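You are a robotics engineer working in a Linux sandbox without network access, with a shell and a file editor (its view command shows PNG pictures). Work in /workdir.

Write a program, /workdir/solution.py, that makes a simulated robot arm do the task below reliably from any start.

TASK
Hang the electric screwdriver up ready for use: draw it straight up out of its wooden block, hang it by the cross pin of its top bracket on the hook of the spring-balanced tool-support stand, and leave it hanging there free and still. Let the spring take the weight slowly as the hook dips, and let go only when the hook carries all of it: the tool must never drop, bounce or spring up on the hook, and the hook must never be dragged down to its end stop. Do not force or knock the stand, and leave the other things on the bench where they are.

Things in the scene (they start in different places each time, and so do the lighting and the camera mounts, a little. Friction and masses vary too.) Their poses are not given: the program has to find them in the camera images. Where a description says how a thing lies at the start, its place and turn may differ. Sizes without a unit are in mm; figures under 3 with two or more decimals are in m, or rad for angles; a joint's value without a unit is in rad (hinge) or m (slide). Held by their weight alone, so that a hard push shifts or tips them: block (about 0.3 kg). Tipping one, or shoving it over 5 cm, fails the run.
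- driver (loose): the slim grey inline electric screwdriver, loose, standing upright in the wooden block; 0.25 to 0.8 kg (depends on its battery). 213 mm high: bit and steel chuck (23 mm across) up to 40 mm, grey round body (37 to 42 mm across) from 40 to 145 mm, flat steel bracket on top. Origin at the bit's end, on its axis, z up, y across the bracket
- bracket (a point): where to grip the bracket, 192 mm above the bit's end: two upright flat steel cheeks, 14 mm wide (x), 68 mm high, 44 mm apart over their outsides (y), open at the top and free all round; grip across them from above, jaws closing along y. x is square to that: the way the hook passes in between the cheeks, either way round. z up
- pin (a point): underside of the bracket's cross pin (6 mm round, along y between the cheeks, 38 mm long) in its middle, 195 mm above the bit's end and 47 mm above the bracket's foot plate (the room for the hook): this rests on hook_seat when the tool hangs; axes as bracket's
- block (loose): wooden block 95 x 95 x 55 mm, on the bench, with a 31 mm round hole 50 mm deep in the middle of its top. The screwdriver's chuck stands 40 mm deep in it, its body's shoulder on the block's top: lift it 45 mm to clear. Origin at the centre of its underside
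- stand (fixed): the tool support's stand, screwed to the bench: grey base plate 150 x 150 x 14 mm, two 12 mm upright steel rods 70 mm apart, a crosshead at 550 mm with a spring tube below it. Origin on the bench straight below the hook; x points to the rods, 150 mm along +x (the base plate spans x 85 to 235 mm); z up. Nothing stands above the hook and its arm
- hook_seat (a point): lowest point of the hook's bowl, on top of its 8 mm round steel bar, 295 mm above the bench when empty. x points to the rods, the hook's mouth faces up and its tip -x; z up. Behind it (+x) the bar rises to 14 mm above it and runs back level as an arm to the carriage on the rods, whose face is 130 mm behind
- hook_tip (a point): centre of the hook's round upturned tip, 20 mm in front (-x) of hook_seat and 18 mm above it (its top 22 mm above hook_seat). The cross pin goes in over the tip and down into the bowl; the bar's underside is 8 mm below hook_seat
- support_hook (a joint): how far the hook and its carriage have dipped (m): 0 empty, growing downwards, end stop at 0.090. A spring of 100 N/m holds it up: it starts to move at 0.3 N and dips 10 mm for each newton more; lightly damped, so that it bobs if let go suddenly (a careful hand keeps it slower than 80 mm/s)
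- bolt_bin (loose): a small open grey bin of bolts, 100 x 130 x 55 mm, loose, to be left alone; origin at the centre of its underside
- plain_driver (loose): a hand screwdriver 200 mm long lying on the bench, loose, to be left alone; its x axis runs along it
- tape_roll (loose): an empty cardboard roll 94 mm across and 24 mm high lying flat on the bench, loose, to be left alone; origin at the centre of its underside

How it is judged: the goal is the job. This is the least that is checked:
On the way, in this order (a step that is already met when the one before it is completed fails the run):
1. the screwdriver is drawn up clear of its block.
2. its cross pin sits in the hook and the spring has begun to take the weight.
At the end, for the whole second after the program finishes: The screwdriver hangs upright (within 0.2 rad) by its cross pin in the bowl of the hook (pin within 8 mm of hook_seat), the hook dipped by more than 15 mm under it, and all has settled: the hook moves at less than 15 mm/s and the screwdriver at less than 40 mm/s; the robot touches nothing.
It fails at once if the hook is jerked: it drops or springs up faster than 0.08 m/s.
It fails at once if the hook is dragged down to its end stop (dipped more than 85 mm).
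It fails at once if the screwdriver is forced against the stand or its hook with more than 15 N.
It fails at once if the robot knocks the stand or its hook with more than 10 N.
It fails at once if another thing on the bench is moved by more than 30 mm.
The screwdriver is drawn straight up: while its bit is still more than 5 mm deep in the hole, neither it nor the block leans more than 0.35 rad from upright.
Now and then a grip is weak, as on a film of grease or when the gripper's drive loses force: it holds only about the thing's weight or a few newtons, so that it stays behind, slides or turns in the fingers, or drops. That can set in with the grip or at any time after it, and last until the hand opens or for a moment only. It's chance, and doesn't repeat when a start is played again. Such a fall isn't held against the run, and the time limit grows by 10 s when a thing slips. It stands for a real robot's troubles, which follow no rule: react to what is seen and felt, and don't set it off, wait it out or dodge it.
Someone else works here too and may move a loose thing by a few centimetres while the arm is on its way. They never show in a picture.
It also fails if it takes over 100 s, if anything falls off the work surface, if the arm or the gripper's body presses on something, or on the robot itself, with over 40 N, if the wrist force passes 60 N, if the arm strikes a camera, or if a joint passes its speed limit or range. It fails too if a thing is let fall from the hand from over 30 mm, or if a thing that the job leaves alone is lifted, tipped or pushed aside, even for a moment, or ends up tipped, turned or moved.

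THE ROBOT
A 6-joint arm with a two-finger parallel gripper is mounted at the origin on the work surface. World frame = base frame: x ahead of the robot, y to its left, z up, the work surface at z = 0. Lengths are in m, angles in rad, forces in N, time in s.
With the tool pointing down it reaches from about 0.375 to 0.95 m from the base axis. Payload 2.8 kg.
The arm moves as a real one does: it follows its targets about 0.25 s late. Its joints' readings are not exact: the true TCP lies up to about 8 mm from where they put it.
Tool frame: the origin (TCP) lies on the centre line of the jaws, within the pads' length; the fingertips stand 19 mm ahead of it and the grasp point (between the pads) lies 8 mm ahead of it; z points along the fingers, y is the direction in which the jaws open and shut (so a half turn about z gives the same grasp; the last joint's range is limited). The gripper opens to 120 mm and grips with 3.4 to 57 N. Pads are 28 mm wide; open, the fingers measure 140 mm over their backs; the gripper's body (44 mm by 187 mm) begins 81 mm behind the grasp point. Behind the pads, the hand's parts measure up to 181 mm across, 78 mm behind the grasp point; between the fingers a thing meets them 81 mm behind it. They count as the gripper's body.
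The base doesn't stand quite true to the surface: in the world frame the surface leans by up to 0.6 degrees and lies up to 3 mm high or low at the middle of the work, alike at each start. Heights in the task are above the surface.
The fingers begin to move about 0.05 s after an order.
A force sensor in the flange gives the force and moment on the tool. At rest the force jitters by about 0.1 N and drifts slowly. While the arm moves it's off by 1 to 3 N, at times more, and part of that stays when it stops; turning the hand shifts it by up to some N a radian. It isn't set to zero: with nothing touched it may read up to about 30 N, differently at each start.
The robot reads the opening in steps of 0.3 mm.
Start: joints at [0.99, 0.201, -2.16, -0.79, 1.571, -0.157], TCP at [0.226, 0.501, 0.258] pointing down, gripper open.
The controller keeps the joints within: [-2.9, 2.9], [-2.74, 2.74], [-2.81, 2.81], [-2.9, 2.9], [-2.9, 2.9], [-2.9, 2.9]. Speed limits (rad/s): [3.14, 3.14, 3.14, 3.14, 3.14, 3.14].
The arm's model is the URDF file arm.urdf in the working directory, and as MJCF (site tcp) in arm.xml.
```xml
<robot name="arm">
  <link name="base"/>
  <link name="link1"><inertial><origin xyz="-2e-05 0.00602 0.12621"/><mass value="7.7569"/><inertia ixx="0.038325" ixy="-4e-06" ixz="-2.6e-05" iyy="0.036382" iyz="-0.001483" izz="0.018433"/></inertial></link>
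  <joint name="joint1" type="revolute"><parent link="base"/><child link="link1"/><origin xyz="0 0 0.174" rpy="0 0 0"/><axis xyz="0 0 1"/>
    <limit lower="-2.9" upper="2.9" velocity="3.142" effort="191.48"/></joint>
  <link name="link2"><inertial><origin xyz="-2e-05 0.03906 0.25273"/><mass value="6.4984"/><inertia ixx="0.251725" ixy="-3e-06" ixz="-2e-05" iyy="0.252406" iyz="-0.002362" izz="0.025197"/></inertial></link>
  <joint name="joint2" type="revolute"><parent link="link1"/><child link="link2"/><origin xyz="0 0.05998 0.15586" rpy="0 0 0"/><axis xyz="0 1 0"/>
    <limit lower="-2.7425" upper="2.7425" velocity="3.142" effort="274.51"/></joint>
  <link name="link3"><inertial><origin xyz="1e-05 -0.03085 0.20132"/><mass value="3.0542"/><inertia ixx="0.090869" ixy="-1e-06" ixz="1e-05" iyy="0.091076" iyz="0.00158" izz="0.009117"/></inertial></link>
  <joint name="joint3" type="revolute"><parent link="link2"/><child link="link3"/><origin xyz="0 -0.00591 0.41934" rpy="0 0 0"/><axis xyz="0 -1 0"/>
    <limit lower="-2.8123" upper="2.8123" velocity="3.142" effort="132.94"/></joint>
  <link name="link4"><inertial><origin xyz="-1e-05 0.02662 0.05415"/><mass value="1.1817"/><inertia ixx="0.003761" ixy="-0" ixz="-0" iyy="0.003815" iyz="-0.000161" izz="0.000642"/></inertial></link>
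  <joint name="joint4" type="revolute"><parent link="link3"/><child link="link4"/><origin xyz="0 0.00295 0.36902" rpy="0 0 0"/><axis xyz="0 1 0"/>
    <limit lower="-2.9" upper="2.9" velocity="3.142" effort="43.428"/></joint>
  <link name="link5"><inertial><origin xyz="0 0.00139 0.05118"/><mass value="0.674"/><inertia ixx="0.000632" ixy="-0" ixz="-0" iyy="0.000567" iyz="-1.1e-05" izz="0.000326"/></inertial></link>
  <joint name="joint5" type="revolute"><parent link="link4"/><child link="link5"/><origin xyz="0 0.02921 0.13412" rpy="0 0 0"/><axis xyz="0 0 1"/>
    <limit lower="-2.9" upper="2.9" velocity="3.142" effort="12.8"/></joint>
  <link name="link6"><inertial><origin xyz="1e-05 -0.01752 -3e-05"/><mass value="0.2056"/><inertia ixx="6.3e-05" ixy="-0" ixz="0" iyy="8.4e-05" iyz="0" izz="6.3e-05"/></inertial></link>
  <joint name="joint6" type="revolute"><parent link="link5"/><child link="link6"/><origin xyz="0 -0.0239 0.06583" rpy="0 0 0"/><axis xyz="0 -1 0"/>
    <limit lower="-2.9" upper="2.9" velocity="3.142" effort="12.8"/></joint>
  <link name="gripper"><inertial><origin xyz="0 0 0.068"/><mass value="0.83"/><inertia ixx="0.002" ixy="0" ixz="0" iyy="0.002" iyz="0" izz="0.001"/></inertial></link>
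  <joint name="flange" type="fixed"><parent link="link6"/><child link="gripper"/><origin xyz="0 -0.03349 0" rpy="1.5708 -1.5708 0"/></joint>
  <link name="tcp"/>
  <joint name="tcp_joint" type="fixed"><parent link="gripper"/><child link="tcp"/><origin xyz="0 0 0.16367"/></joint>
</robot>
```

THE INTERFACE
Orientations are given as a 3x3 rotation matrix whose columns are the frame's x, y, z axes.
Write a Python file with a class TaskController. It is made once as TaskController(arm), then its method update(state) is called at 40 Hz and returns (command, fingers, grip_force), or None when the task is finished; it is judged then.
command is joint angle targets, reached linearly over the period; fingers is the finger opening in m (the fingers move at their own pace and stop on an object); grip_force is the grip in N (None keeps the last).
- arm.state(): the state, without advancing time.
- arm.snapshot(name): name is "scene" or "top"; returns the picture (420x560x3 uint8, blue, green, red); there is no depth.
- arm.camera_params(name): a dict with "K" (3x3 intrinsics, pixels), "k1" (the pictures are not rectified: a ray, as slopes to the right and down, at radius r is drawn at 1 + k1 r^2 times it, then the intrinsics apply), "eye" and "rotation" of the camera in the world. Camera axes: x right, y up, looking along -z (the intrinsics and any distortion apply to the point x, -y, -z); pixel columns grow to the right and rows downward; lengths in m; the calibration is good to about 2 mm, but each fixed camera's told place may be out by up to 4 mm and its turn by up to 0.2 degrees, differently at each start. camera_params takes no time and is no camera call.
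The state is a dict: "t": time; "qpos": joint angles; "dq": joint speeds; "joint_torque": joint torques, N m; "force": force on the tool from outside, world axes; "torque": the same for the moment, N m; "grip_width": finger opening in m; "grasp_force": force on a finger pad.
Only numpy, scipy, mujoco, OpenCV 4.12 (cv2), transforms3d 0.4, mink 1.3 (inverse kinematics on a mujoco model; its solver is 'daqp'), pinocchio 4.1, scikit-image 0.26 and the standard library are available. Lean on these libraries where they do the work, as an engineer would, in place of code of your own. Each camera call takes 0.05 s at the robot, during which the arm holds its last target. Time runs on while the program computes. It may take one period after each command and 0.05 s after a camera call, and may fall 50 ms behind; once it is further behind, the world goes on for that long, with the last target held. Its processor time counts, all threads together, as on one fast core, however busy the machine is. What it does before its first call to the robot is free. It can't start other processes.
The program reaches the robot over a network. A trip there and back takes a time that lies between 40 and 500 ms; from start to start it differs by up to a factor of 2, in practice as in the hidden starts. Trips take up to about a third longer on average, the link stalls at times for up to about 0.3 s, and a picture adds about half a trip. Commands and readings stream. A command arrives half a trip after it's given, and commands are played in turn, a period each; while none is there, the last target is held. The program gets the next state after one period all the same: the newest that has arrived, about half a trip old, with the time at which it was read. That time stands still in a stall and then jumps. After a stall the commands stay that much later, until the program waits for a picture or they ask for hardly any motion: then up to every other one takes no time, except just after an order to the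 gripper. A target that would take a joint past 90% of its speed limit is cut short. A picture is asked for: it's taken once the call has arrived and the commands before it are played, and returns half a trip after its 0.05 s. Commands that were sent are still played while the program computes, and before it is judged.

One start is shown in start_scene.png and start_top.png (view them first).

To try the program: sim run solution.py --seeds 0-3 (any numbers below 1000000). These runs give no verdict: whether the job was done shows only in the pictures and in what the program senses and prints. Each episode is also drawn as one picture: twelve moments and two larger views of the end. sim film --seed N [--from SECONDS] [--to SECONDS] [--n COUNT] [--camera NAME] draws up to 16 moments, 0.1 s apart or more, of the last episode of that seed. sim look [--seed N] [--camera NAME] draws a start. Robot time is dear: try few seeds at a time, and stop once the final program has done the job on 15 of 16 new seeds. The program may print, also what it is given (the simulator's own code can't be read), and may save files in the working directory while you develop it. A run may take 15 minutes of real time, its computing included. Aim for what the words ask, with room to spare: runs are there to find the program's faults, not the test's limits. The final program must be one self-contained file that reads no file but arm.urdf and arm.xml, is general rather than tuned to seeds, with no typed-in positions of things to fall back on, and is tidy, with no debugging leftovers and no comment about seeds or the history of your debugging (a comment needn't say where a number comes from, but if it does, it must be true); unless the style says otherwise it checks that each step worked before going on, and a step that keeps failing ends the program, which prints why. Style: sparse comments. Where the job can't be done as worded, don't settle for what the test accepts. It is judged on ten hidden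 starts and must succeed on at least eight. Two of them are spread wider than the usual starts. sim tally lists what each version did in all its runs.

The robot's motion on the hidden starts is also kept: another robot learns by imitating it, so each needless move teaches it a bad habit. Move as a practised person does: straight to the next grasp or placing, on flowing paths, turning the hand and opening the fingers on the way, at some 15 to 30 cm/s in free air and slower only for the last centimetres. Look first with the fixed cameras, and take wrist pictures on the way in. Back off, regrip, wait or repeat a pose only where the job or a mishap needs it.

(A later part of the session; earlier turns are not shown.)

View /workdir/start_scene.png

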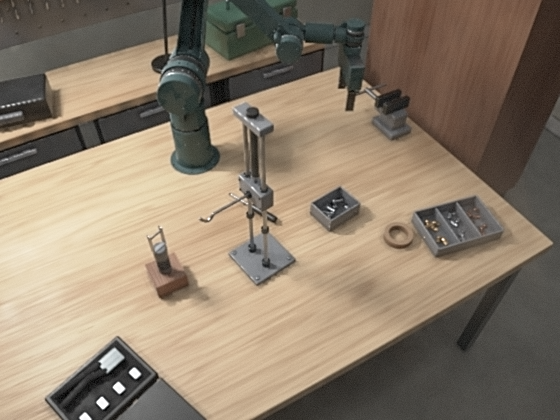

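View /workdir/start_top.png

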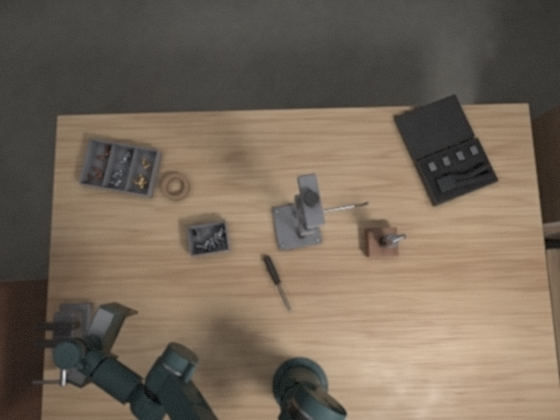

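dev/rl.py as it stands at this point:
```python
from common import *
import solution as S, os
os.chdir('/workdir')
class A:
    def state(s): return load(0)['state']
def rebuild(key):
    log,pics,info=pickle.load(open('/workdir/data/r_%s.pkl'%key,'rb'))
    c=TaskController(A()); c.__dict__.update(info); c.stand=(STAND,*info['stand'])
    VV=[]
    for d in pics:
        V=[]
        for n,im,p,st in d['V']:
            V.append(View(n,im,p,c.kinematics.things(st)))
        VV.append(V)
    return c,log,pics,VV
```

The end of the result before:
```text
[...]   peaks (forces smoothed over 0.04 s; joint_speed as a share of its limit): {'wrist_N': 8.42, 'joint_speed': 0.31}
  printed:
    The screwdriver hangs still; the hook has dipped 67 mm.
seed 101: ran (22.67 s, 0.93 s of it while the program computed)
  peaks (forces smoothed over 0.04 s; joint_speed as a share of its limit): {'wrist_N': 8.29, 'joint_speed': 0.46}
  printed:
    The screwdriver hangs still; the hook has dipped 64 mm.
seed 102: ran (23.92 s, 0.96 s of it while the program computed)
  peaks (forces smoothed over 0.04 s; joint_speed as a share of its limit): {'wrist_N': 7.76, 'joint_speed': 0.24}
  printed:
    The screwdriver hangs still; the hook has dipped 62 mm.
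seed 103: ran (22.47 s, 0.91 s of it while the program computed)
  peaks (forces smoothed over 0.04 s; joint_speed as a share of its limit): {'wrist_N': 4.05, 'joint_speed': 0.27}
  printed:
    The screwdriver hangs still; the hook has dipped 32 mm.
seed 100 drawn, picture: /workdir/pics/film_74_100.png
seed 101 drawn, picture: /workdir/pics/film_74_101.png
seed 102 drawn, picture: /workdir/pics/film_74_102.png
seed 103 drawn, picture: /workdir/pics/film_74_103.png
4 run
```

```bash
cd /workdir; sim run solution.py --seeds 104-109
```

```text
seed 104: ran (23.66 s, 1.02 s of it while the program computed)
  peaks (forces smoothed over 0.04 s; joint_speed as a share of its limit): {'wrist_N': 9.14, 'joint_speed': 0.22}
  printed:
    The screwdriver hangs still; the hook has dipped 73 mm.
seed 105: ran (21.42 s, 1.01 s of it while the program computed)
  peaks (forces smoothed over 0.04 s; joint_speed as a share of its limit): {'wrist_N': 5.04, 'joint_speed': 0.23}
  printed:
    The screwdriver hangs still; the hook has dipped 37 mm.
seed 106: ran (22.03 s, 1.0 s of it while the program computed)
  peaks (forces smoothed over 0.04 s; joint_speed as a share of its limit): {'wrist_N': 4.18, 'joint_speed': 0.29}
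  printed:
    The screwdriver hangs still; the hook has dipped 27 mm.
seed 107: ran (22.76 s, 0.93 s of it while the program computed)
  peaks (forces smoothed over 0.04 s; joint_speed as a share of its limit): {'wrist_N': 7.53, 'joint_speed': 0.35}
  printed:
    The screwdriver hangs still; the hook has dipped 59 mm.
seed 108: ran (20.76 s, 0.77 s of it while the program computed)
  peaks (forces smoothed over 0.04 s; joint_speed as a share of its limit): {'wrist_N': 5.05, 'joint_speed': 0.24}
  printed:
    The screwdriver hangs still; the hook has dipped 39 mm.
seed 109: ran (22.56 s, 0.9 s of it while the program computed)
  peaks (forces smoothed over 0.04 s; joint_speed as a share of its limit): {'wrist_N': 8.72, 'joint_speed': 0.35}
  printed:
    The screwdriver hangs still; the hook has dipped 69 mm.
seed 104 drawn, picture: /workdir/pics/film_80_104.png
seed 105 drawn, picture: /workdir/pics/film_80_105.png
seed 106 drawn, picture: /workdir/pics/film_80_106.png
seed 107 drawn, picture: /workdir/pics/film_80_107.png
seed 108 drawn, picture: /workdir/pics/film_80_108.png
seed 109 drawn, picture: /workdir/pics/film_80_109.png
6 run
```

```bash
cd /workdir; sim run solution.py --seeds 110-115
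```

```text
seed 110: ran (22.26 s, 0.98 s of it while the program computed)
  peaks (forces smoothed over 0.04 s; joint_speed as a share of its limit): {'wrist_N': 5.45, 'joint_speed': 0.27}
  printed:
    The screwdriver hangs still; the hook has dipped 41 mm.
seed 111: ran (22.91 s, 0.89 s of it while the program computed)
  peaks (forces smoothed over 0.04 s; joint_speed as a share of its limit): {'wrist_N': 7.36, 'joint_speed': 0.27}
  printed:
    The screwdriver hangs still; the hook has dipped 62 mm.
seed 112: ran (21.19 s, 0.84 s of it while the program computed)
  peaks (forces smoothed over 0.04 s; joint_speed as a share of its limit): {'wrist_N': 4.46, 'joint_speed': 0.25}
  printed:
    The screwdriver hangs still; the hook has dipped 30 mm.
seed 113: ran (21.6 s, 0.9 s of it while the program computed)
  peaks (forces smoothed over 0.04 s; joint_speed as a share of its limit): {'wrist_N': 5.94, 'joint_speed': 0.34}
  printed:
    The screwdriver hangs still; the hook has dipped 47 mm.
seed 114: ran (21.15 s, 0.93 s of it while the program computed)
  peaks (forces smoothed over 0.04 s; joint_speed as a share of its limit): {'wrist_N': 4.37, 'joint_speed': 0.43}
  printed:
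    The screwdriver hangs still; the hook has dipped 35 mm.
seed 115: ran (22.72 s, 0.89 s of it while the program computed)
  peaks (forces smoothed over 0.04 s; joint_speed as a share of its limit): {'wrist_N': 8.53, 'joint_speed': 0.3}
  printed:
    The screwdriver hangs still; the hook has dipped 69 mm.
seed 110 drawn, picture: /workdir/pics/film_86_110.png
seed 111 drawn, picture: /workdir/pics/film_86_111.png
seed 112 drawn, picture: /workdir/pics/film_86_112.png
seed 113 drawn, picture: /workdir/pics/film_86_113.png
seed 114 drawn, picture: /workdir/pics/film_86_114.png
seed 115 drawn, picture: /workdir/pics/film_86_115.png
6 run
```

```bash
cd /workdir; python3 - <<'E'
import cv2,glob,numpy as np
T=[]
for s in range(100,116):
    im=cv2.imread(glob.glob(f'pics/film_*_{s}.png')[-1]); c=im[675+90:675+400,600+130:600+490]
    c=cv2.resize(c,None,fx=1.25,fy=1.25,interpolation=cv2.INTER_CUBIC); cv2.putText(c,str(s),(5,22),0,.7,(0,255,255),2); T.append(c)
cv2.imwrite('/tmp/ends.png',np.vstack([np.hstack(T[i:i+4]) for i in range(0,16,4)]))
E
sim tally; cat dev/speed.py
```

View /tmp/ends.png

View /workdir/pics/film_80_104.png

```text
version 1, dev/grab.py: 4 runs, on seeds 0-3; peak wrist force 0 N, highest fall 0 mm, largest shift of a thing to be left alone 0 mm
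version 2, dev/grab.py: 26 runs, on seeds 4-29; peak wrist force 0 N, highest fall 0 mm, largest shift of a thing to be left alone 0 mm
version 3, dev/exp1.py: 1 runs, on seeds 0; peak wrist force 2 N, highest fall 0 mm, largest shift of a thing to be left alone 0 mm
version 4, dev/exp1.py: 1 runs, on seeds 3; peak wrist force 9 N, highest fall 0 mm, largest shift of a thing to be left alone 0 mm
version 5, dev/logged.py: 18 runs, on seeds 0-1,4-16,25,28,36; peak wrist force 9 N, highest fall 0 mm, largest shift of a thing to be left alone 0 mm
version 6, dev/logged.py: 12 runs, on seeds 17-24,26-27,29-30; peak wrist force 9 N, highest fall 0 mm, largest shift of a thing to be left alone 0 mm
version 7, dev/faults.py: 4 runs, on seeds 10-11,13,18; peak wrist force 9 N, highest fall 0 mm, largest shift of a thing to be left alone 0 mm
version 8, dev/logged.py: 4 runs, on seeds 26,28,36; peak wrist force 9 N, highest fall 0 mm, largest shift of a thing to be left alone 0 mm
version 9, solution.py as it stands: 16 runs, on seeds 100-115; peak wrist force 9 N, highest fall 0 mm, largest shift of a thing to be left alone 0 mm
from rl import *
import subprocess
def track(seed,key):
    c,log,pics,VV=rebuild(key); v=VV[-1][-1]; R,p=c.stand[1:]
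    t0=[l[0]['t'] for l in log if l[0]['t']>[m[0]['t'] for m in log if 'lower' in m[4]][0] and l[0]['grasp_force']<3.5][0]-.2
    Z=[]
    dip=c.seat[2]-c.hung[2]; P=p+R@[0,0,.305-dip]; k=300/560
    u=(v.project(P)+.5)*k-.5; dv=(v.project(P-[0,0,.001])-v.project(P))*k
    fr=[]
    for a in (t0,t0+1.6):
        f=subprocess.run(f'sim film --seed {seed} --from {a:.2f} --to {a+1.5:.2f} --n 16',shell=True,capture_output=True,text=True,cwd='/workdir').stdout.split()[-1]
        im=cv2.imread(f).astype(np.float32); fr+=[im[i//4*225:i//4*225+225,i%4*300:i%4*300+300] for i in range(16)]
    def patch(im,d): return cv2.getRectSubPix(cv2.GaussianBlur(im,(0,0),.8),(9,17),tuple((u+d*dv).tolist()))
    ref=patch(np.mean(fr[-4:],0).astype(np.float32),0); D=np.arange(-10,10,.1)
    Z=np.array([D[np.argmin([((patch(f,d)-ref)**2).sum() for d in D])] for f in fr])
    print(seed,'max speed mm/s',round(np.abs(np.diff(Z)).max()*10),Z.round(1).tolist())
for a in sys.argv[1:]: track(*a.split(':'))
```

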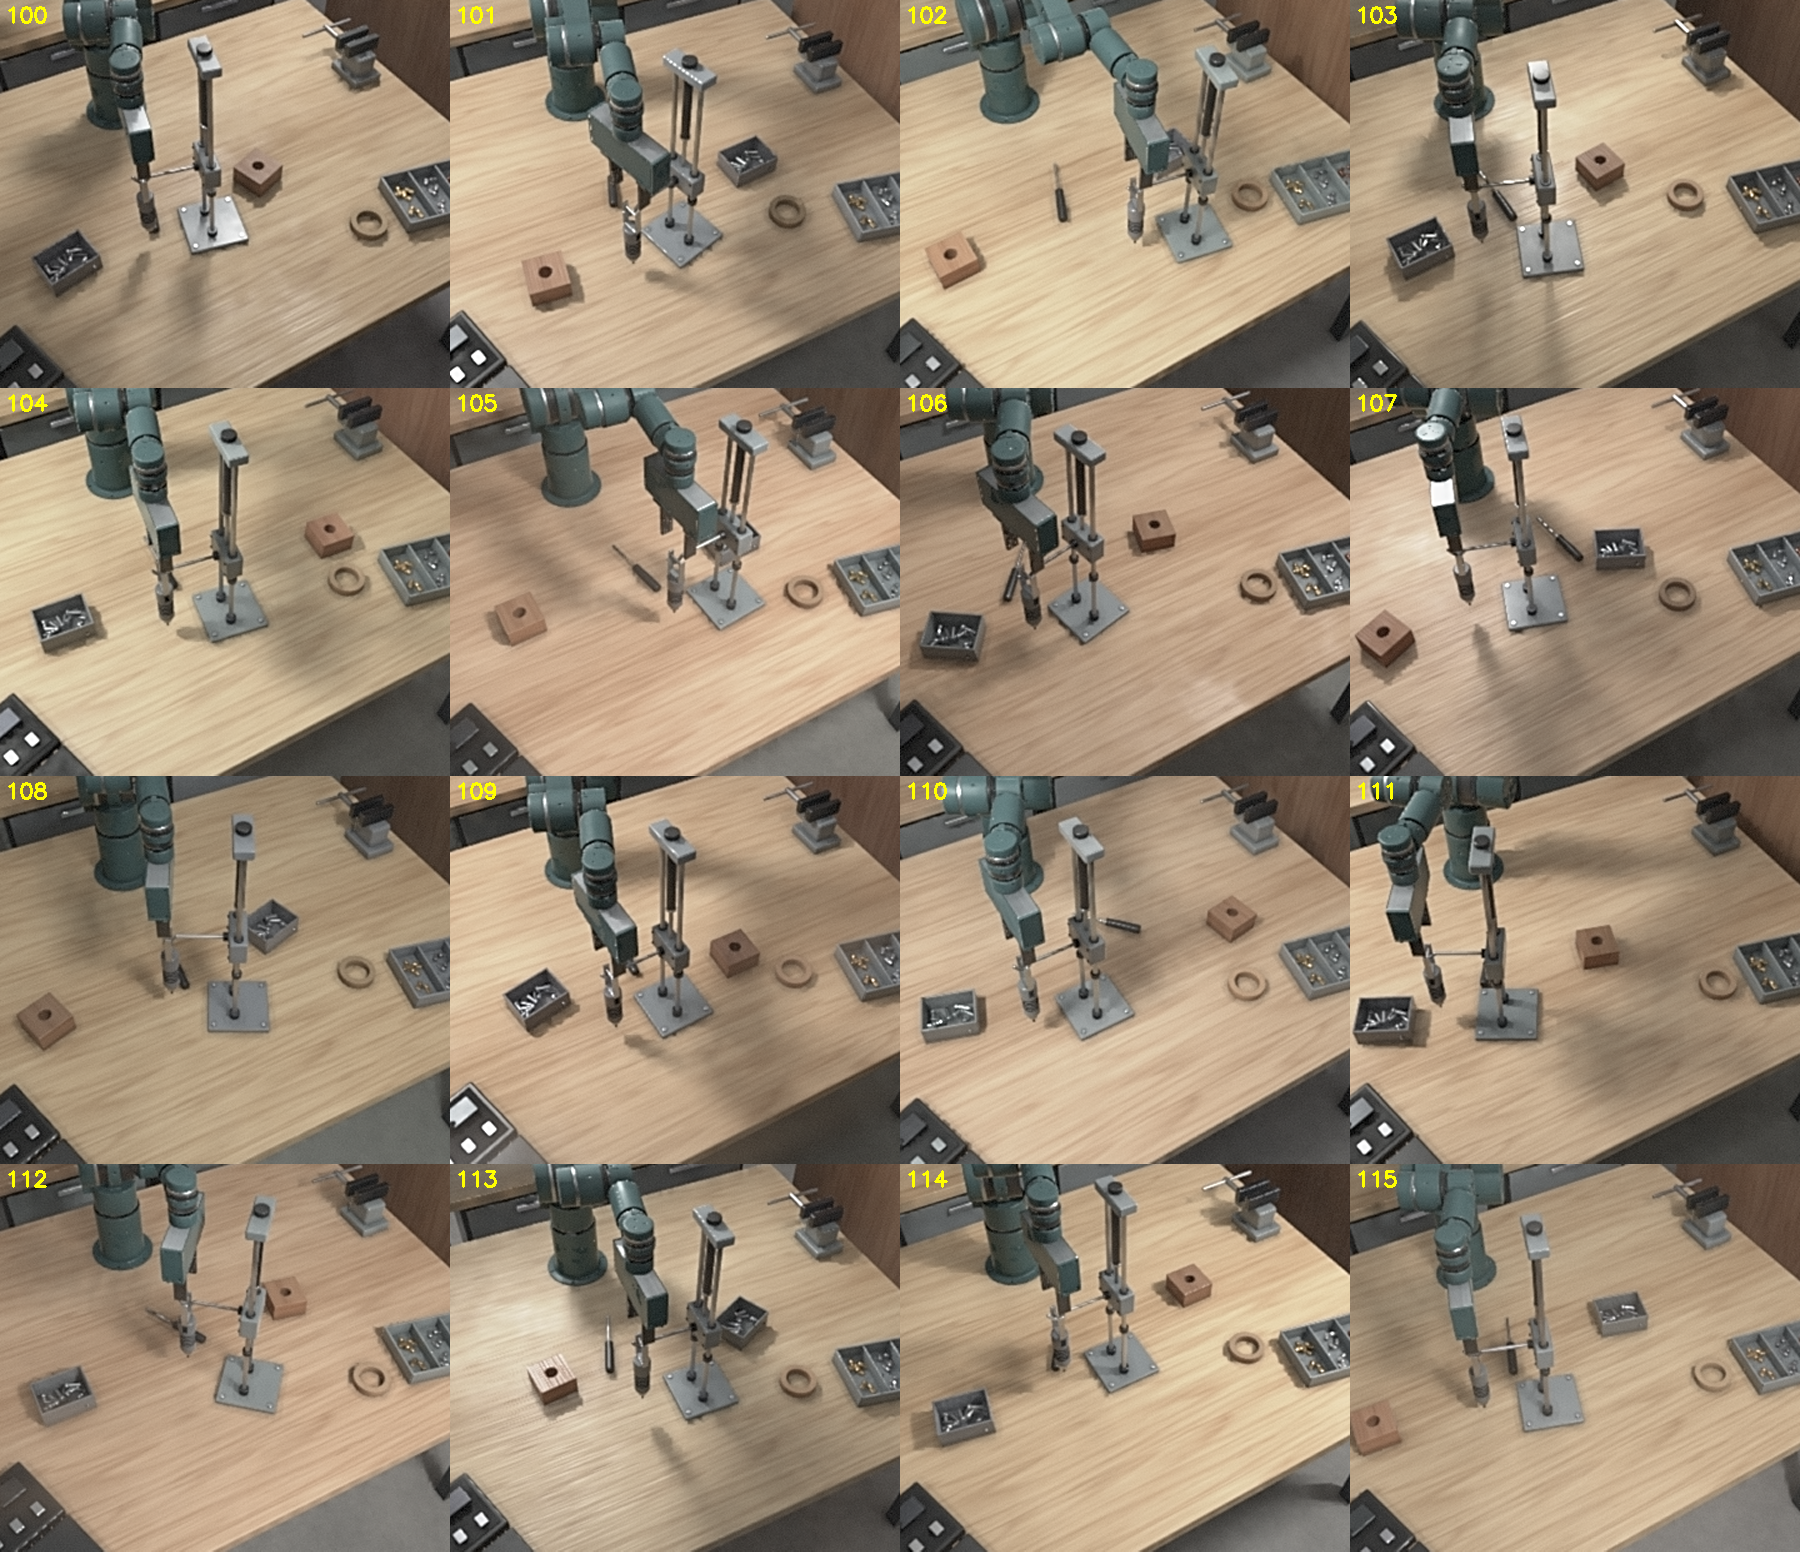

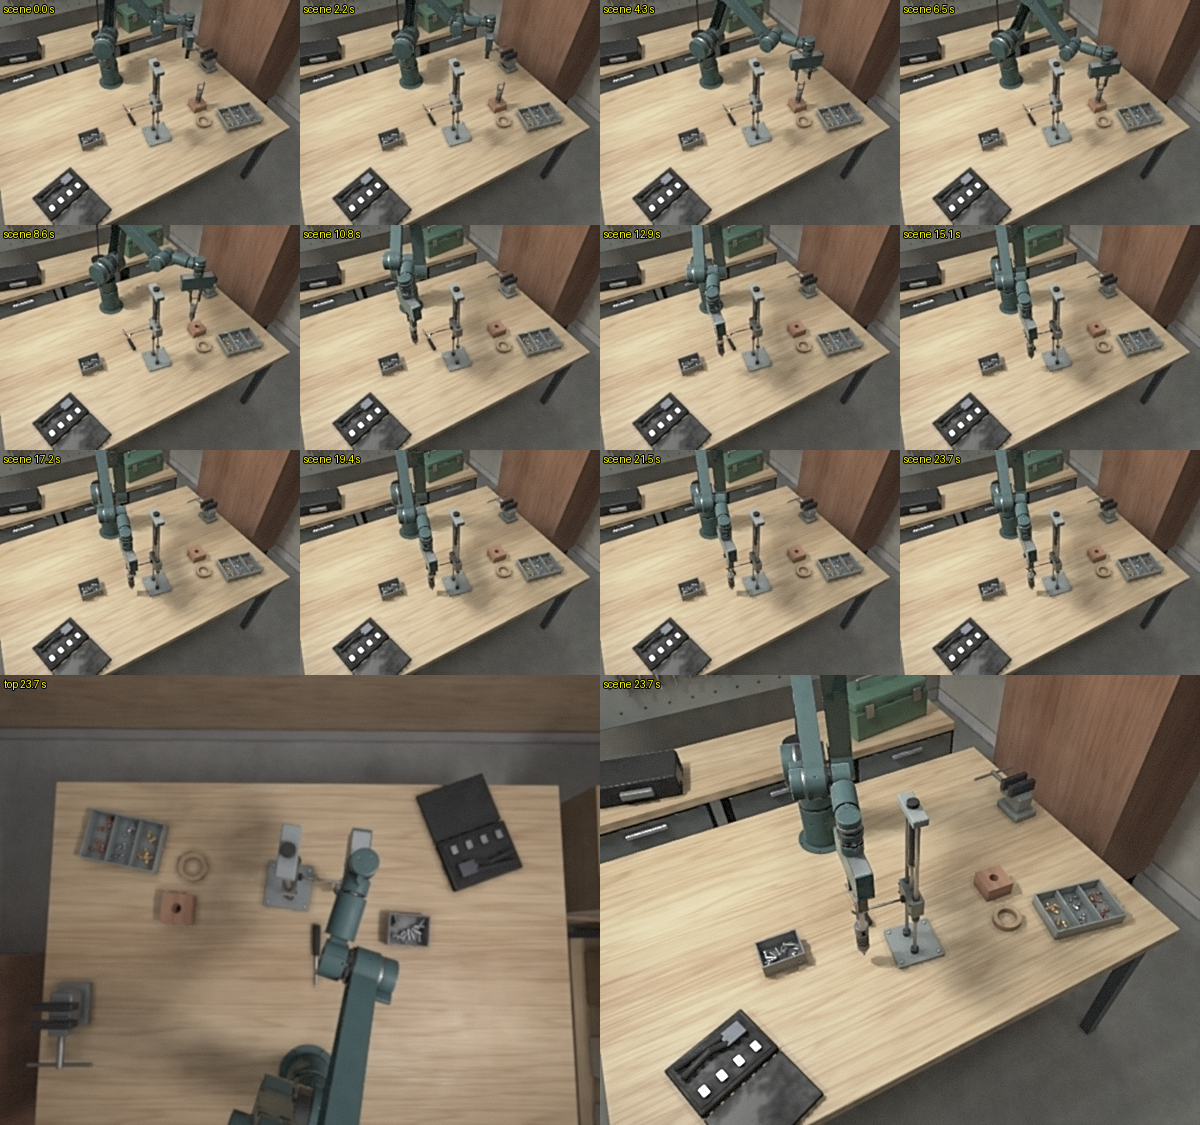

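```bash
cd /workdir/dev; python3 speed.py 26:c20cc 28:63687 36:b01bd 2>&1 | cut -c1-260; grep -n "open(\|pickle\|seed\|print(" /workdir/solution.py
```

```text
26 max speed mm/s 45 [-0.1, -0.4, -0.5, -1.3, -0.4, 0.5, 0.4, 1.0, 1.9, 2.1, 3.7, 4.2, 4.7, 4.5, 4.9, 5.0, 5.0, 5.1, 5.0, 4.9, 4.9, 5.0, 4.2, -0.3, -0.6, -1.3, 0.1, 1.3, 1.2, 0.1, -0.5, -0.5]
28 max speed mm/s 12 [-0.9, -0.6, -0.7, -0.5, -0.2, 0.1, -0.1, 0.1, 0.1, 0.9, 0.9, 0.9, 1.1, 1.4, 1.4, 1.6, 1.6, 1.6, 1.1, -0.1, -0.1, 0.1, 0.8, -0.0, -0.1, -0.0, 0.1, -0.0, -0.0, -0.0, -0.0, -0.0]
36 max speed mm/s 7 [-2.4, -1.7, -1.3, -1.2, -0.9, -0.6, -0.4, -0.6, -0.2, -0.2, -0.3, -0.4, -0.5, -0.5, -0.6, -0.6, -0.1, 0.3, 0.3, -0.0, -0.0, -0.0, 0.1, 0.1, 0.1, -0.0, 0.1, -0.0, -0.0, -0.0, -0.0, -0.1]
663:            print(f"Stopping: {failure}.")
679:                print(f"Trying again: {lost}.")
926:                print(f"Trying again: {blocked}.")
1002:                print(f"The screwdriver hangs still; the hook has dipped {-seen[-1][1] * 1000:.0f} mm.")
```

```bash
cd /workdir/dev; cat > speed2.py <<'E'
from rl import *
import subprocess
from concurrent.futures import ThreadPoolExecutor
c,log,pics,VV=rebuild('c20cc'); v=VV[-1][-1]; R,p=c.stand[1:]; P=p+R@[0,0,.25]; dv=(v.project(P-[0,0,.001])-v.project(P))*300/560
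C={100:(207,170,22.62),101:(236,180,22.67),102:(300,172,23.92),103:(193,182,22.47),104:(228,172,23.66),105:(285,147,21.42),106:(185,152,22.03),107:(174,155,22.76),108:(238,162,20.76),109:(220,172,22.56),110:(188,166,22.26),111:(144,184,22.91),112:(252,148,21.19),113:(256,161,21.6),114:(216,128,21.15),115:(191,183,22.72)}
for seed,(x,y,T) in C.items():
    u=np.array([x/1.25+130,y/1.25+90])/2; fr=[]
    for a in T-7+1.6*np.arange(3):
        f=subprocess.run(f'sim film --seed {seed} --from {a:.2f} --to {a+1.5:.2f} --n 16',shell=True,capture_output=True,text=True,cwd='/workdir').stdout.split()[-1]
        im=cv2.imread(f).astype(np.float32); fr+=[im[i//4*225:i//4*225+225,i%4*300:i%4*300+300] for i in range(16)]
    def patch(im,d): return cv2.getRectSubPix(cv2.GaussianBlur(im,(0,0),.8),(9,17),tuple((u+d*dv).tolist()))
    ref=patch(np.mean(fr[-4:],0).astype(np.float32),0); D=np.arange(-15,10,.1)
    Z=np.array([D[np.argmin([((patch(f,d)-ref)**2).sum() for d in D])] for f in fr])
    print(seed,'up',round(-np.diff(Z).min()*10),' '.join('%.1f'%z for z in Z),flush=True)
E
python3 speed2.py
```

```bash
cd /workdir/dev; cat > t17.py <<'E'
from rl import *
c,log,pics,VV=rebuild(sys.argv[1]); R=c.stand[1]
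i0=[i for i,l in enumerate(log) if 'lower' in l[4]][0]
print('unloaded',c.unloaded,'W',c.weight)
for i in range(i0+int(sys.argv[2]),len(log)-2,4):
    l=log[i]; s=l[0]; F=np.mean([m[0]['force'][2] for m in log[i-2:i+2]]); M=(np.mean([m[0]['torque'] for m in log[i-2:i+2]],0)-c.free_moment)@R
    z=c.kinematics.forward(s['qpos'])[1]+c.offset
    print('%.2f %s cmd %.1f z %.1f xy %.1f %.1f load %.2f Fx %.2f Fy %.2f pad %.2f open %.2f w %.2f'%(s['t'],l[4][:12],(l[5][2]-c.seated[2])*1e3,(z[2]-c.seated[2])*1e3,*((z-c.seated[:3])@R*1e3)[:2],c.unloaded-F,-M[1]/.172,M[0]/.172,s['grasp_force'],l[2]*1e3,s['grip_width']*1e3))
E
python3 t17.py c20cc 60
```

```text
100 up 9 -14.7 -13.1 -10.0 -6.8 -4.7 -3.0 -1.6 -0.4 0.5 1.0 1.4 1.3 1.3 1.3 1.2 1.4 1.2 1.3 1.2 1.6 1.4 1.3 1.4 1.4 1.4 1.4 1.3 1.3 1.3 1.3 1.2 1.4 1.4 1.4 1.3 1.4 1.3 1.5 1.4 1.5 1.0 0.9 -0.0 -0.0 -0.1 -0.0 -0.0 0.1
101 up 10 -14.6 -13.7 -12.5 -10.6 -9.6 -6.2 -5.2 -4.0 -3.6 -3.1 -2.4 -2.3 -2.0 -1.9 -1.6 -1.5 -1.3 -1.3 -1.1 -1.2 -1.2 -1.2 -1.0 -1.1 -1.0 -1.0 -1.1 -0.5 0.8 0.7 0.7 0.5 -0.5 0.5 0.7 0.8 0.7 0.6 -0.3 0.4 0.2 -0.0 -0.1 -0.1 -0.1 -0.0 -0.0 -0.0
102 up 21 -9.7 -9.0 -8.2 -8.1 -3.3 -2.9 -2.8 -2.8 -2.5 -2.3 -2.2 -2.0 -1.7 -1.5 -1.6 -1.6 -1.6 -1.6 -1.5 -1.6 -1.5 -1.7 -1.6 -1.4 -1.2 -1.0 -1.5 -1.1 -1.2 -1.2 -1.2 -1.3 -1.2 -1.1 4.1 2.8 0.7 0.9 -0.3 -0.0 0.1 -0.1 -0.2 -0.2 -0.0 -0.0 -0.0 -0.0
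103 up 9 -0.7 -0.0 0.1 0.5 0.4 0.6 0.7 1.0 1.0 1.0 1.0 1.0 1.0 1.0 0.9 0.7 0.9 1.0 0.5 -0.4 -0.6 0.1 0.1 0.1 -0.0 -0.0 0.1 0.1 0.1 -0.0 0.1 0.1 0.1 0.1 -0.0 0.2 0.2 0.1 -0.0 -0.0 -0.0 -0.0 -0.0 -0.0 -0.0 -0.0 -0.0 -0.0
104 up 8 -4.5 -2.0 -2.7 -2.0 -0.6 -1.0 -0.0 0.5 1.1 1.7 1.8 1.9 1.5 1.5 1.8 1.7 2.3 2.4 2.4 1.8 1.5 1.5 1.6 1.8 1.8 1.6 1.5 1.5 1.5 1.8 1.5 1.5 1.5 0.7 1.1 1.0 0.9 0.8 0.8 0.9 0.6 0.2 0.3 0.1 -0.0 -0.0 -0.0 -0.0
105 up 5 -15.0 -15.0 -15.0 -15.0 -15.0 -15.0 -15.0 -11.0 -9.1 -7.3 -4.5 -2.4 -2.9 -2.1 -0.9 -1.3 -1.3 -1.2 -0.5 -0.4 -0.1 -0.0 -0.0 -0.1 -0.2 -0.1 -0.1 -0.1 0.1 -0.1 -0.1 -0.1 -0.0 -0.0 -0.1 0.1 -0.0 0.1 -0.0 -0.0 -0.0 -0.0 -0.1 -0.0 -0.0 -0.0 -0.0 -0.0
106 up 2 -9.3 -7.5 -5.6 -4.8 -4.5 -3.8 -3.2 -2.8 -2.6 -2.6 -2.2 -2.2 -1.9 -1.2 -0.8 -0.4 -0.4 -0.3 -0.2 -0.2 -0.3 -0.3 -0.2 -0.3 -0.1 0.2 0.2 -0.0 -0.1 -0.0 0.1 -0.0 0.1 -0.0 -0.0 -0.0 0.1 -0.0 0.1 -0.0 0.1 0.2 -0.0 -0.1 -0.0 -0.0 -0.0 -0.0
107 up 6 -15.0 -12.4 -10.1 -8.7 -4.9 -4.3 -3.3 -2.6 -2.4 -1.8 -1.6 -1.4 -0.9 -0.7 0.6 0.7 0.9 0.8 0.8 0.9 1.0 1.0 1.0 0.7 0.7 0.9 1.1 0.8 0.9 0.7 0.6 0.8 0.9 0.8 0.8 0.7 0.8 0.7 0.5 0.3 0.2 0.4 -0.2 -0.1 0.1 0.1 -0.1 -0.1
108 up 3 -15.0 -15.0 -15.0 -15.0 -15.0 -15.0 -12.0 -9.8 -7.2 -4.6 -3.9 -3.1 -2.9 -2.5 -2.3 -2.2 -1.5 -1.2 -0.8 -0.7 -0.5 -0.4 -0.1 -0.0 -0.0 0.2 0.3 0.3 -0.0 -0.1 -0.4 -0.3 -0.1 -0.2 -0.1 -0.2 -0.3 -0.1 -0.3 -0.3 -0.2 -0.1 -0.2 -0.0 -0.1 0.1 -0.1 0.1
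109 up 15 -15.0 -15.0 -15.0 -15.0 -12.0 -10.1 -7.8 -6.5 -5.0 -3.8 -2.9 -2.0 -1.4 -0.7 -0.4 0.5 0.6 0.8 1.1 1.1 1.1 1.1 1.1 1.1 1.1 1.1 2.0 1.9 2.0 1.1 1.1 1.9 1.9 1.9 2.0 2.1 2.1 2.0 1.1 2.0 2.0 0.5 0.2 0.3 0.1 0.1 -0.1 -0.2
110 up 5 -6.9 -7.0 -6.6 -6.0 -5.2 -0.8 -0.6 -0.2 -0.2 -0.3 -0.1 -0.0 -0.0 -0.1 -0.0 -0.0 0.2 0.3 0.2 -0.0 0.1 0.2 0.7 0.9 0.8 0.7 0.6 0.6 0.6 0.6 0.6 0.6 0.7 0.7 0.7 0.7 0.7 0.7 0.6 0.7 0.9 0.8 0.9 0.4 0.4 -0.0 -0.4 -0.2
111 up 15 -9.4 -6.8 -6.0 -5.6 -3.9 -2.8 -2.0 -1.6 -1.7 -0.8 -0.8 -0.7 -0.8 0.2 0.5 0.8 0.8 0.4 0.4 0.4 0.4 0.4 0.4 0.8 0.8 0.6 0.6 0.4 0.4 -1.1 -1.2 -1.0 -0.9 0.2 -0.6 -0.9 -1.0 -0.7 -0.7 -0.7 -0.7 -0.5 -0.7 -0.3 -0.1 -0.1 0.1 0.1
112 up 3 -11.3 -7.6 -5.9 -5.1 -4.3 -3.1 -2.3 -1.8 -0.8 -0.5 -0.6 -0.3 -0.1 -0.2 0.1 0.1 0.4 0.4 0.4 0.4 0.4 0.4 0.3 0.3 0.3 0.3 0.3 0.3 0.3 0.3 0.4 0.3 0.3 0.3 0.3 0.3 0.3 0.3 0.3 0.3 0.3 -0.0 -0.0 0.1 -0.0 -0.0 -0.0 -0.0
113 up 5 -15.0 -14.4 -13.2 -8.7 -7.2 -6.0 -4.1 -1.9 -1.8 -0.6 -0.5 -0.2 0.3 0.6 0.6 0.9 1.0 1.1 1.4 1.5 1.4 1.4 1.4 1.4 1.5 1.5 1.4 1.3 1.1 1.1 1.0 1.1 1.1 1.1 1.0 1.1 1.0 1.1 1.1 1.1 1.3 1.1 0.6 0.5 0.2 -0.1 -0.0 -0.1
114 up 5 -15.0 -15.0 -15.0 -15.0 -14.8 -12.2 -7.6 -6.0 -4.5 -3.8 -2.6 -0.5 -0.2 -0.1 -0.1 -0.0 -0.0 -0.0 -0.0 -0.0 -0.1 0.2 0.5 0.5 -0.0 -0.0 -0.0 -0.0 -0.0 -0.0 -0.0 -0.0 -0.0 -0.0 -0.0 -0.0 -0.0 -0.0 -0.0 -0.0 -0.0 -0.0 -0.0 -0.0 -0.0 -0.0 -0.0 -0.0
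115 up 4 -15.0 -15.0 -15.0 -15.0 -15.0 -14.3 -12.1 -11.0 -7.8 -7.2 -6.5 -5.1 -3.7 -4.1 -2.3 -1.8 -2.0 -0.8 -0.5 -0.5 -0.5 -0.3 -0.4 -0.4 -0.3 -0.3 -0.3 -0.3 -0.3 -0.5 -0.6 -0.4 -0.4 -0.5 -0.5 -0.5 -0.5 -0.5 -0.6 -0.6 -0.4 -0.5 -0.6 -0.5 0.1 -0.0 -0.0 -0.1
```

```text
unloaded -5.042788844539696 W 7.811718589785934
15.72 hook_o.lower cmd -46.3 z -30.8 xy 0.1 -0.4 load 3.97 Fx 1.13 Fy -0.24 pad 14.52 open 43.74 w 44.20
15.81 hook_o.lower cmd -49.3 z -33.3 xy 0.1 -0.4 load 4.13 Fx 1.12 Fy -0.28 pad 14.53 open 43.74 w 44.20
15.91 hook_o.lower cmd -52.3 z -36.4 xy 0.1 -0.4 load 4.07 Fx 1.21 Fy -0.25 pad 14.53 open 43.74 w 44.20
16.02 hook_o.lower cmd -55.3 z -39.9 xy 0.1 -0.4 load 3.45 Fx 1.31 Fy -0.20 pad 14.52 open 43.74 w 44.20
16.12 hook_o.lower cmd -58.3 z -42.6 xy 0.2 -0.4 load 3.19 Fx 1.40 Fy -0.20 pad 14.53 open 43.74 w 44.20
16.22 hook_o.lower cmd -61.3 z -45.7 xy 0.2 -0.4 load 2.81 Fx 1.50 Fy -0.16 pad 14.52 open 43.74 w 44.20
16.32 hook_o.lower cmd -64.3 z -48.9 xy 0.2 -0.4 load 2.31 Fx 1.56 Fy -0.14 pad 14.52 open 43.80 w 44.20
16.41 hook_o.lower cmd -66.8 z -51.4 xy 0.2 -0.4 load 2.18 Fx 1.64 Fy -0.16 pad 14.53 open 43.86 w 44.20
16.52 hook_o.lower cmd -68.7 z -54.7 xy 0.2 -0.4 load 1.95 Fx 1.75 Fy -0.09 pad 14.52 open 43.91 w 44.20
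16.62 hook_o.lower cmd -70.2 z -57.9 xy 0.2 -0.4 load 1.35 Fx 1.79 Fy -0.07 pad 13.36 open 43.94 w 44.20
16.73 hook_o.lower cmd -71.1 z -60.9 xy 0.3 -0.4 load 1.51 Fx 1.90 Fy -0.10 pad 11.93 open 43.97 w 44.20
16.82 hook_o.lower cmd -71.9 z -63.5 xy 0.3 -0.4 load 1.52 Fx 1.95 Fy -0.28 pad 11.06 open 43.99 w 44.20
16.93 hook_o.lower cmd -72.5 z -65.9 xy 0.4 -0.4 load 0.96 Fx 2.06 Fy -0.18 pad 9.90 open 44.02 w 44.20
17.02 hook_o.lower cmd -72.9 z -67.6 xy 0.3 -0.4 load 0.24 Fx 2.02 Fy -0.24 pad 9.21 open 44.05 w 44.20
17.12 hook_o.lower cmd -73.0 z -69.2 xy 0.4 -0.4 load 0.41 Fx 1.97 Fy -0.35 pad 8.61 open 44.11 w 44.20
17.21 hook_o.lower cmd -73.2 z -70.2 xy 0.4 -0.4 load 0.33 Fx 2.10 Fy -0.53 pad 8.12 open 44.16 w 44.20
17.32 hook_o.lower cmd -73.4 z -71.2 xy 0.3 -0.4 load 0.65 Fx 2.04 Fy -0.74 pad 7.31 open 44.20 w 44.20
17.43 hook_o.lower cmd -73.6 z -71.9 xy 0.4 -0.3 load 0.43 Fx 2.01 Fy -0.79 pad 6.31 open 44.22 w 44.20
17.52 hook_o.lower cmd -74.0 z -72.4 xy 0.4 -0.3 load 0.74 Fx 1.92 Fy -0.92 pad 5.28 open 44.22 w 44.20
17.62 hook_o.lower cmd -74.5 z -72.7 xy 0.3 -0.3 load 0.70 Fx 1.81 Fy -0.94 pad 4.03 open 44.22 w 44.20
17.72 hook_o.lower cmd -74.9 z -73.0 xy 0.3 -0.2 load 0.66 Fx 1.70 Fy -0.89 pad 3.49 open 44.23 w 44.20
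17.82 hook_o.lower cmd -75.3 z -73.2 xy 0.3 -0.2 load 0.64 Fx 1.53 Fy -0.88 pad 3.06 open 44.24 w 44.20
17.92 hook_o.lower cmd -75.8 z -73.4 xy 0.3 -0.2 load 0.70 Fx 1.45 Fy -0.97 pad 2.94 open 44.26 w 44.20
18.02 hook_o.lower cmd -76.4 z -73.8 xy 0.3 -0.2 load 0.40 Fx 1.46 Fy -1.05 pad 2.91 open 44.28 w 44.20
18.12 hook_o.lower cmd -77.0 z -74.3 xy 0.3 -0.2 load 0.33 Fx 1.45 Fy -1.16 pad 2.77 open 44.30 w 44.20
18.23 hook_o.lower cmd -77.5 z -74.7 xy 0.3 -0.2 load 0.39 Fx 1.41 Fy -1.16 pad 2.50 open 44.31 w 44.20
18.32 hook_o.lower cmd -77.9 z -75.1 xy 0.3 -0.2 load 0.20 Fx 1.38 Fy -1.11 pad 2.18 open 44.32 w 44.20
18.42 hook_o.lower cmd -78.1 z -75.6 xy 0.3 -0.2 load 0.15 Fx 1.28 Fy -1.11 pad 1.91 open 44.33 w 44.45
18.52 hook_o.lower cmd -78.2 z -76.2 xy 0.2 -0.1 load 0.12 Fx 1.18 Fy -1.12 pad 1.63 open 44.35 w 44.45
18.62 hook_o.lower cmd -78.2 z -76.7 xy -0.4 0.1 load 0.17 Fx 0.46 Fy -0.99 pad 0.51 open 44.35 w 44.45
18.72 let_go.let_g cmd -78.2 z -77.3 xy -0.5 0.2 load 0.14 Fx 0.27 Fy -0.56 pad 0.33 open 44.36 w 44.45
18.82 let_go.let_g cmd -78.2 z -77.7 xy -0.5 0.2 load -0.29 Fx 0.52 Fy -0.52 pad 0.33 open 44.37 w 44.45
18.92 let_go.let_g cmd -78.2 z -78.0 xy -0.5 0.2 load -0.48 Fx 0.59 Fy -0.46 pad 0.31 open 44.38 w 44.45
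19.02 let_go.let_g cmd -78.2 z -78.1 xy -0.5 0.2 load -0.52 Fx 0.45 Fy -0.45 pad 0.32 open 44.40 w 44.45
19.12 let_go.let_g cmd -78.2 z -78.1 xy -0.6 0.2 load -0.33 Fx 0.27 Fy -0.47 pad 0.26 open 44.43 w 44.45
19.23 let_go.let_g cmd -78.2 z -78.1 xy -0.6 0.2 load -0.13 Fx 0.20 Fy -0.45 pad 0.24 open 44.48 w 44.45
19.31 let_go.let_g cmd -78.2 z -78.2 xy -0.6 0.2 load -0.37 Fx 0.30 Fy -0.46 pad 0.23 open 44.56 w 44.45
19.42 let_go.let_g cmd -78.2 z -78.2 xy -0.5 0.2 load -0.39 Fx 0.33 Fy -0.43 pad 0.25 open 44.70 w 44.45
19.52 let_go.let_g cmd -78.2 z -78.2 xy -0.6 0.2 load -0.26 Fx 0.32 Fy -0.43 pad 0.21 open 44.93 w 44.45
19.62 let_go.let_g cmd -78.2 z -78.3 xy -0.5 0.2 load -0.28 Fx 0.10 Fy -0.29 pad 0.04 open 45.32 w 44.45
19.73 let_go.let_g cmd -78.2 z -78.3 xy -0.4 0.3 load 0.09 Fx 0.08 Fy -0.07 pad 0.00 open 45.95 w 44.70
19.82 let_go.let_g cmd -78.2 z -78.4 xy -0.3 0.2 load 0.13 Fx 0.07 Fy -0.03 pad 0.00 open 47.01 w 44.70
19.93 let_go.let_g cmd -78.2 z -78.4 xy -0.3 0.2 load 0.11 Fx 0.06 Fy -0.05 pad 0.00 open 48.77 w 44.96
20.02 let_go.let_g cmd -78.2 z -78.4 xy -0.3 0.2 load 0.14 Fx 0.05 Fy -0.02 pad 0.00 open 51.69 w 45.47
20.12 let_go.let_g cmd -78.2 z -78.4 xy -0.3 0.2 load -0.18 Fx 0.05 Fy -0.03 pad 0.00 open 56.55 w 46.23
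20.23 let_go.let_g cmd -78.2 z -78.4 xy -0.3 0.2 load -0.03 Fx 0.05 Fy -0.01 pad 0.00 open 64.61 w 47.50
20.31 let_go.let_g cmd -78.2 z -78.4 xy -0.2 0.2 load 0.01 Fx 0.06 Fy -0.03 pad 0.00 open 74.00 w 49.02
20.42 let_go.let_g cmd -77.1 z -78.4 xy -0.2 0.2 load 0.09 Fx 0.06 Fy -0.04 pad 0.00 open 74.00 w 52.32
20.50 let_go.let_g cmd -72.7 z -78.4 xy -0.2 0.2 load -0.08 Fx 0.06 Fy -0.03 pad 0.00 open 74.00 w 56.90
20.62 let_go.let_g cmd -63.2 z -78.4 xy -0.2 0.2 load -0.09 Fx 0.06 Fy -0.06 pad 0.00 open 74.00 w 66.55
20.73 let_go.let_g cmd -49.8 z -78.4 xy -0.2 0.2 load 0.06 Fx 0.08 Fy -0.04 pad 0.00 open 74.00 w 73.15
20.82 let_go.let_g cmd -34.9 z -78.4 xy -0.2 0.2 load -0.10 Fx 0.07 Fy -0.05 pad 0.00 open 74.00 w 73.91
20.92 let_go.let_g cmd -21.0 z -78.4 xy -0.2 0.2 load -0.02 Fx 0.08 Fy -0.13 pad 0.00 open 74.00 w 73.91
21.02 let_go.let_g cmd -10.4 z -77.7 xy 1.2 3.1 load 0.89 Fx 0.05 Fy -0.02 pad 0.00 open 74.00 w 73.91
21.12 let_go.let_g cmd -5.0 z -68.1 xy 0.9 2.9 load 0.86 Fx 0.02 Fy 0.03 pad 0.00 open 74.00 w 73.91
21.22 let_go.let_g cmd -3.4 z -55.0 xy 0.1 1.1 load 0.14 Fx -0.05 Fy -0.19 pad 0.00 open 74.00 w 73.91
21.32 check_.wait cmd -3.2 z -42.1 xy 0.2 1.2 load 0.61 Fx 0.02 Fy -0.05 pad 0.00 open 74.00 w 73.91
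21.41 check_.wait cmd -3.2 z -30.0 xy -0.0 1.0 load 0.26 Fx 0.00 Fy -0.12 pad 0.00 open 74.00 w 73.91
21.52 check_.wait cmd -3.2 z -17.7 xy -0.1 0.9 load 0.53 Fx -0.01 Fy -0.09 pad 0.00 open 74.00 w 73.91
21.62 check_.wait cmd -3.2 z -11.2 xy -0.2 0.8 load 0.41 Fx -0.05 Fy -0.13 pad 0.00 open 74.00 w 73.91
```

```bash
cd /workdir; f=$(sim film --seed 102 --from 19.72 --to 21.22 --n 16 | awk '{print $NF}' | tail -1); python3 - "$f" <<'E'
import cv2,sys,numpy as np
im=cv2.imread(sys.argv[1]); T=[]
for i in range(16):
    f=im[i//4*225:i//4*225+225,i%4*300:i%4*300+300][80:150,145:205]; f=cv2.resize(f,None,fx=6,fy=6,interpolation=cv2.INTER_CUBIC)
    cv2.line(f,(270,235),(330,235),(0,0,255),1); cv2.putText(f,'%.1f'%(19.72+i*.1),(5,20),0,.6,(0,255,255),2); T.append(f)
cv2.imwrite('/tmp/b.png',np.vstack([np.hstack(T[2:7]),np.hstack(T[7:12])]))
E
```

View /tmp/b.png

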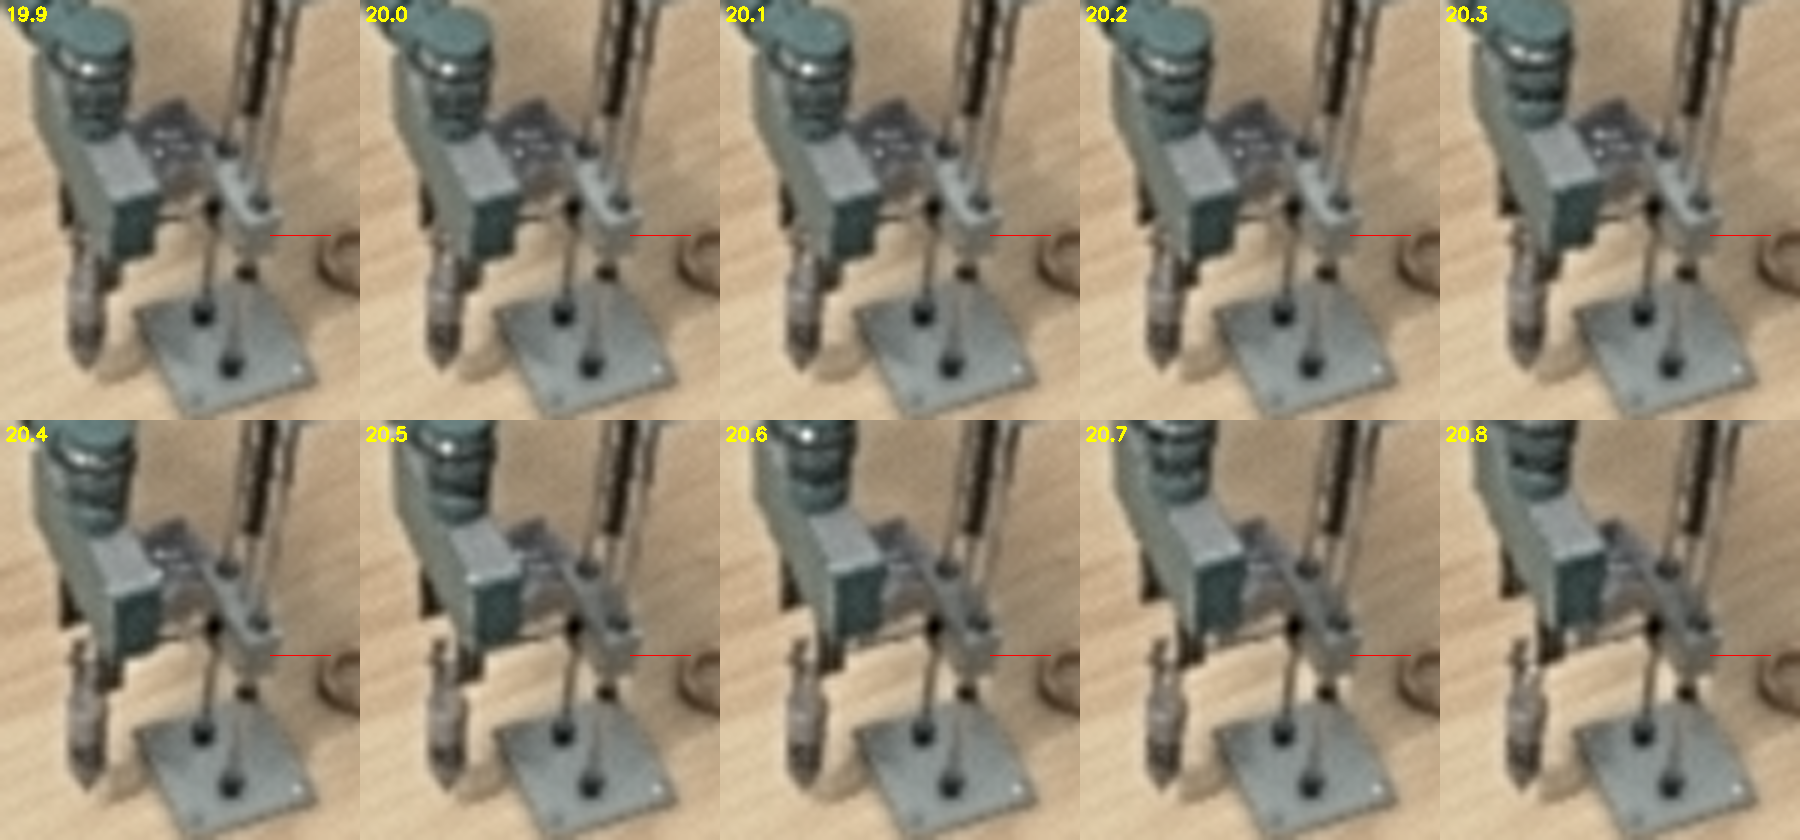

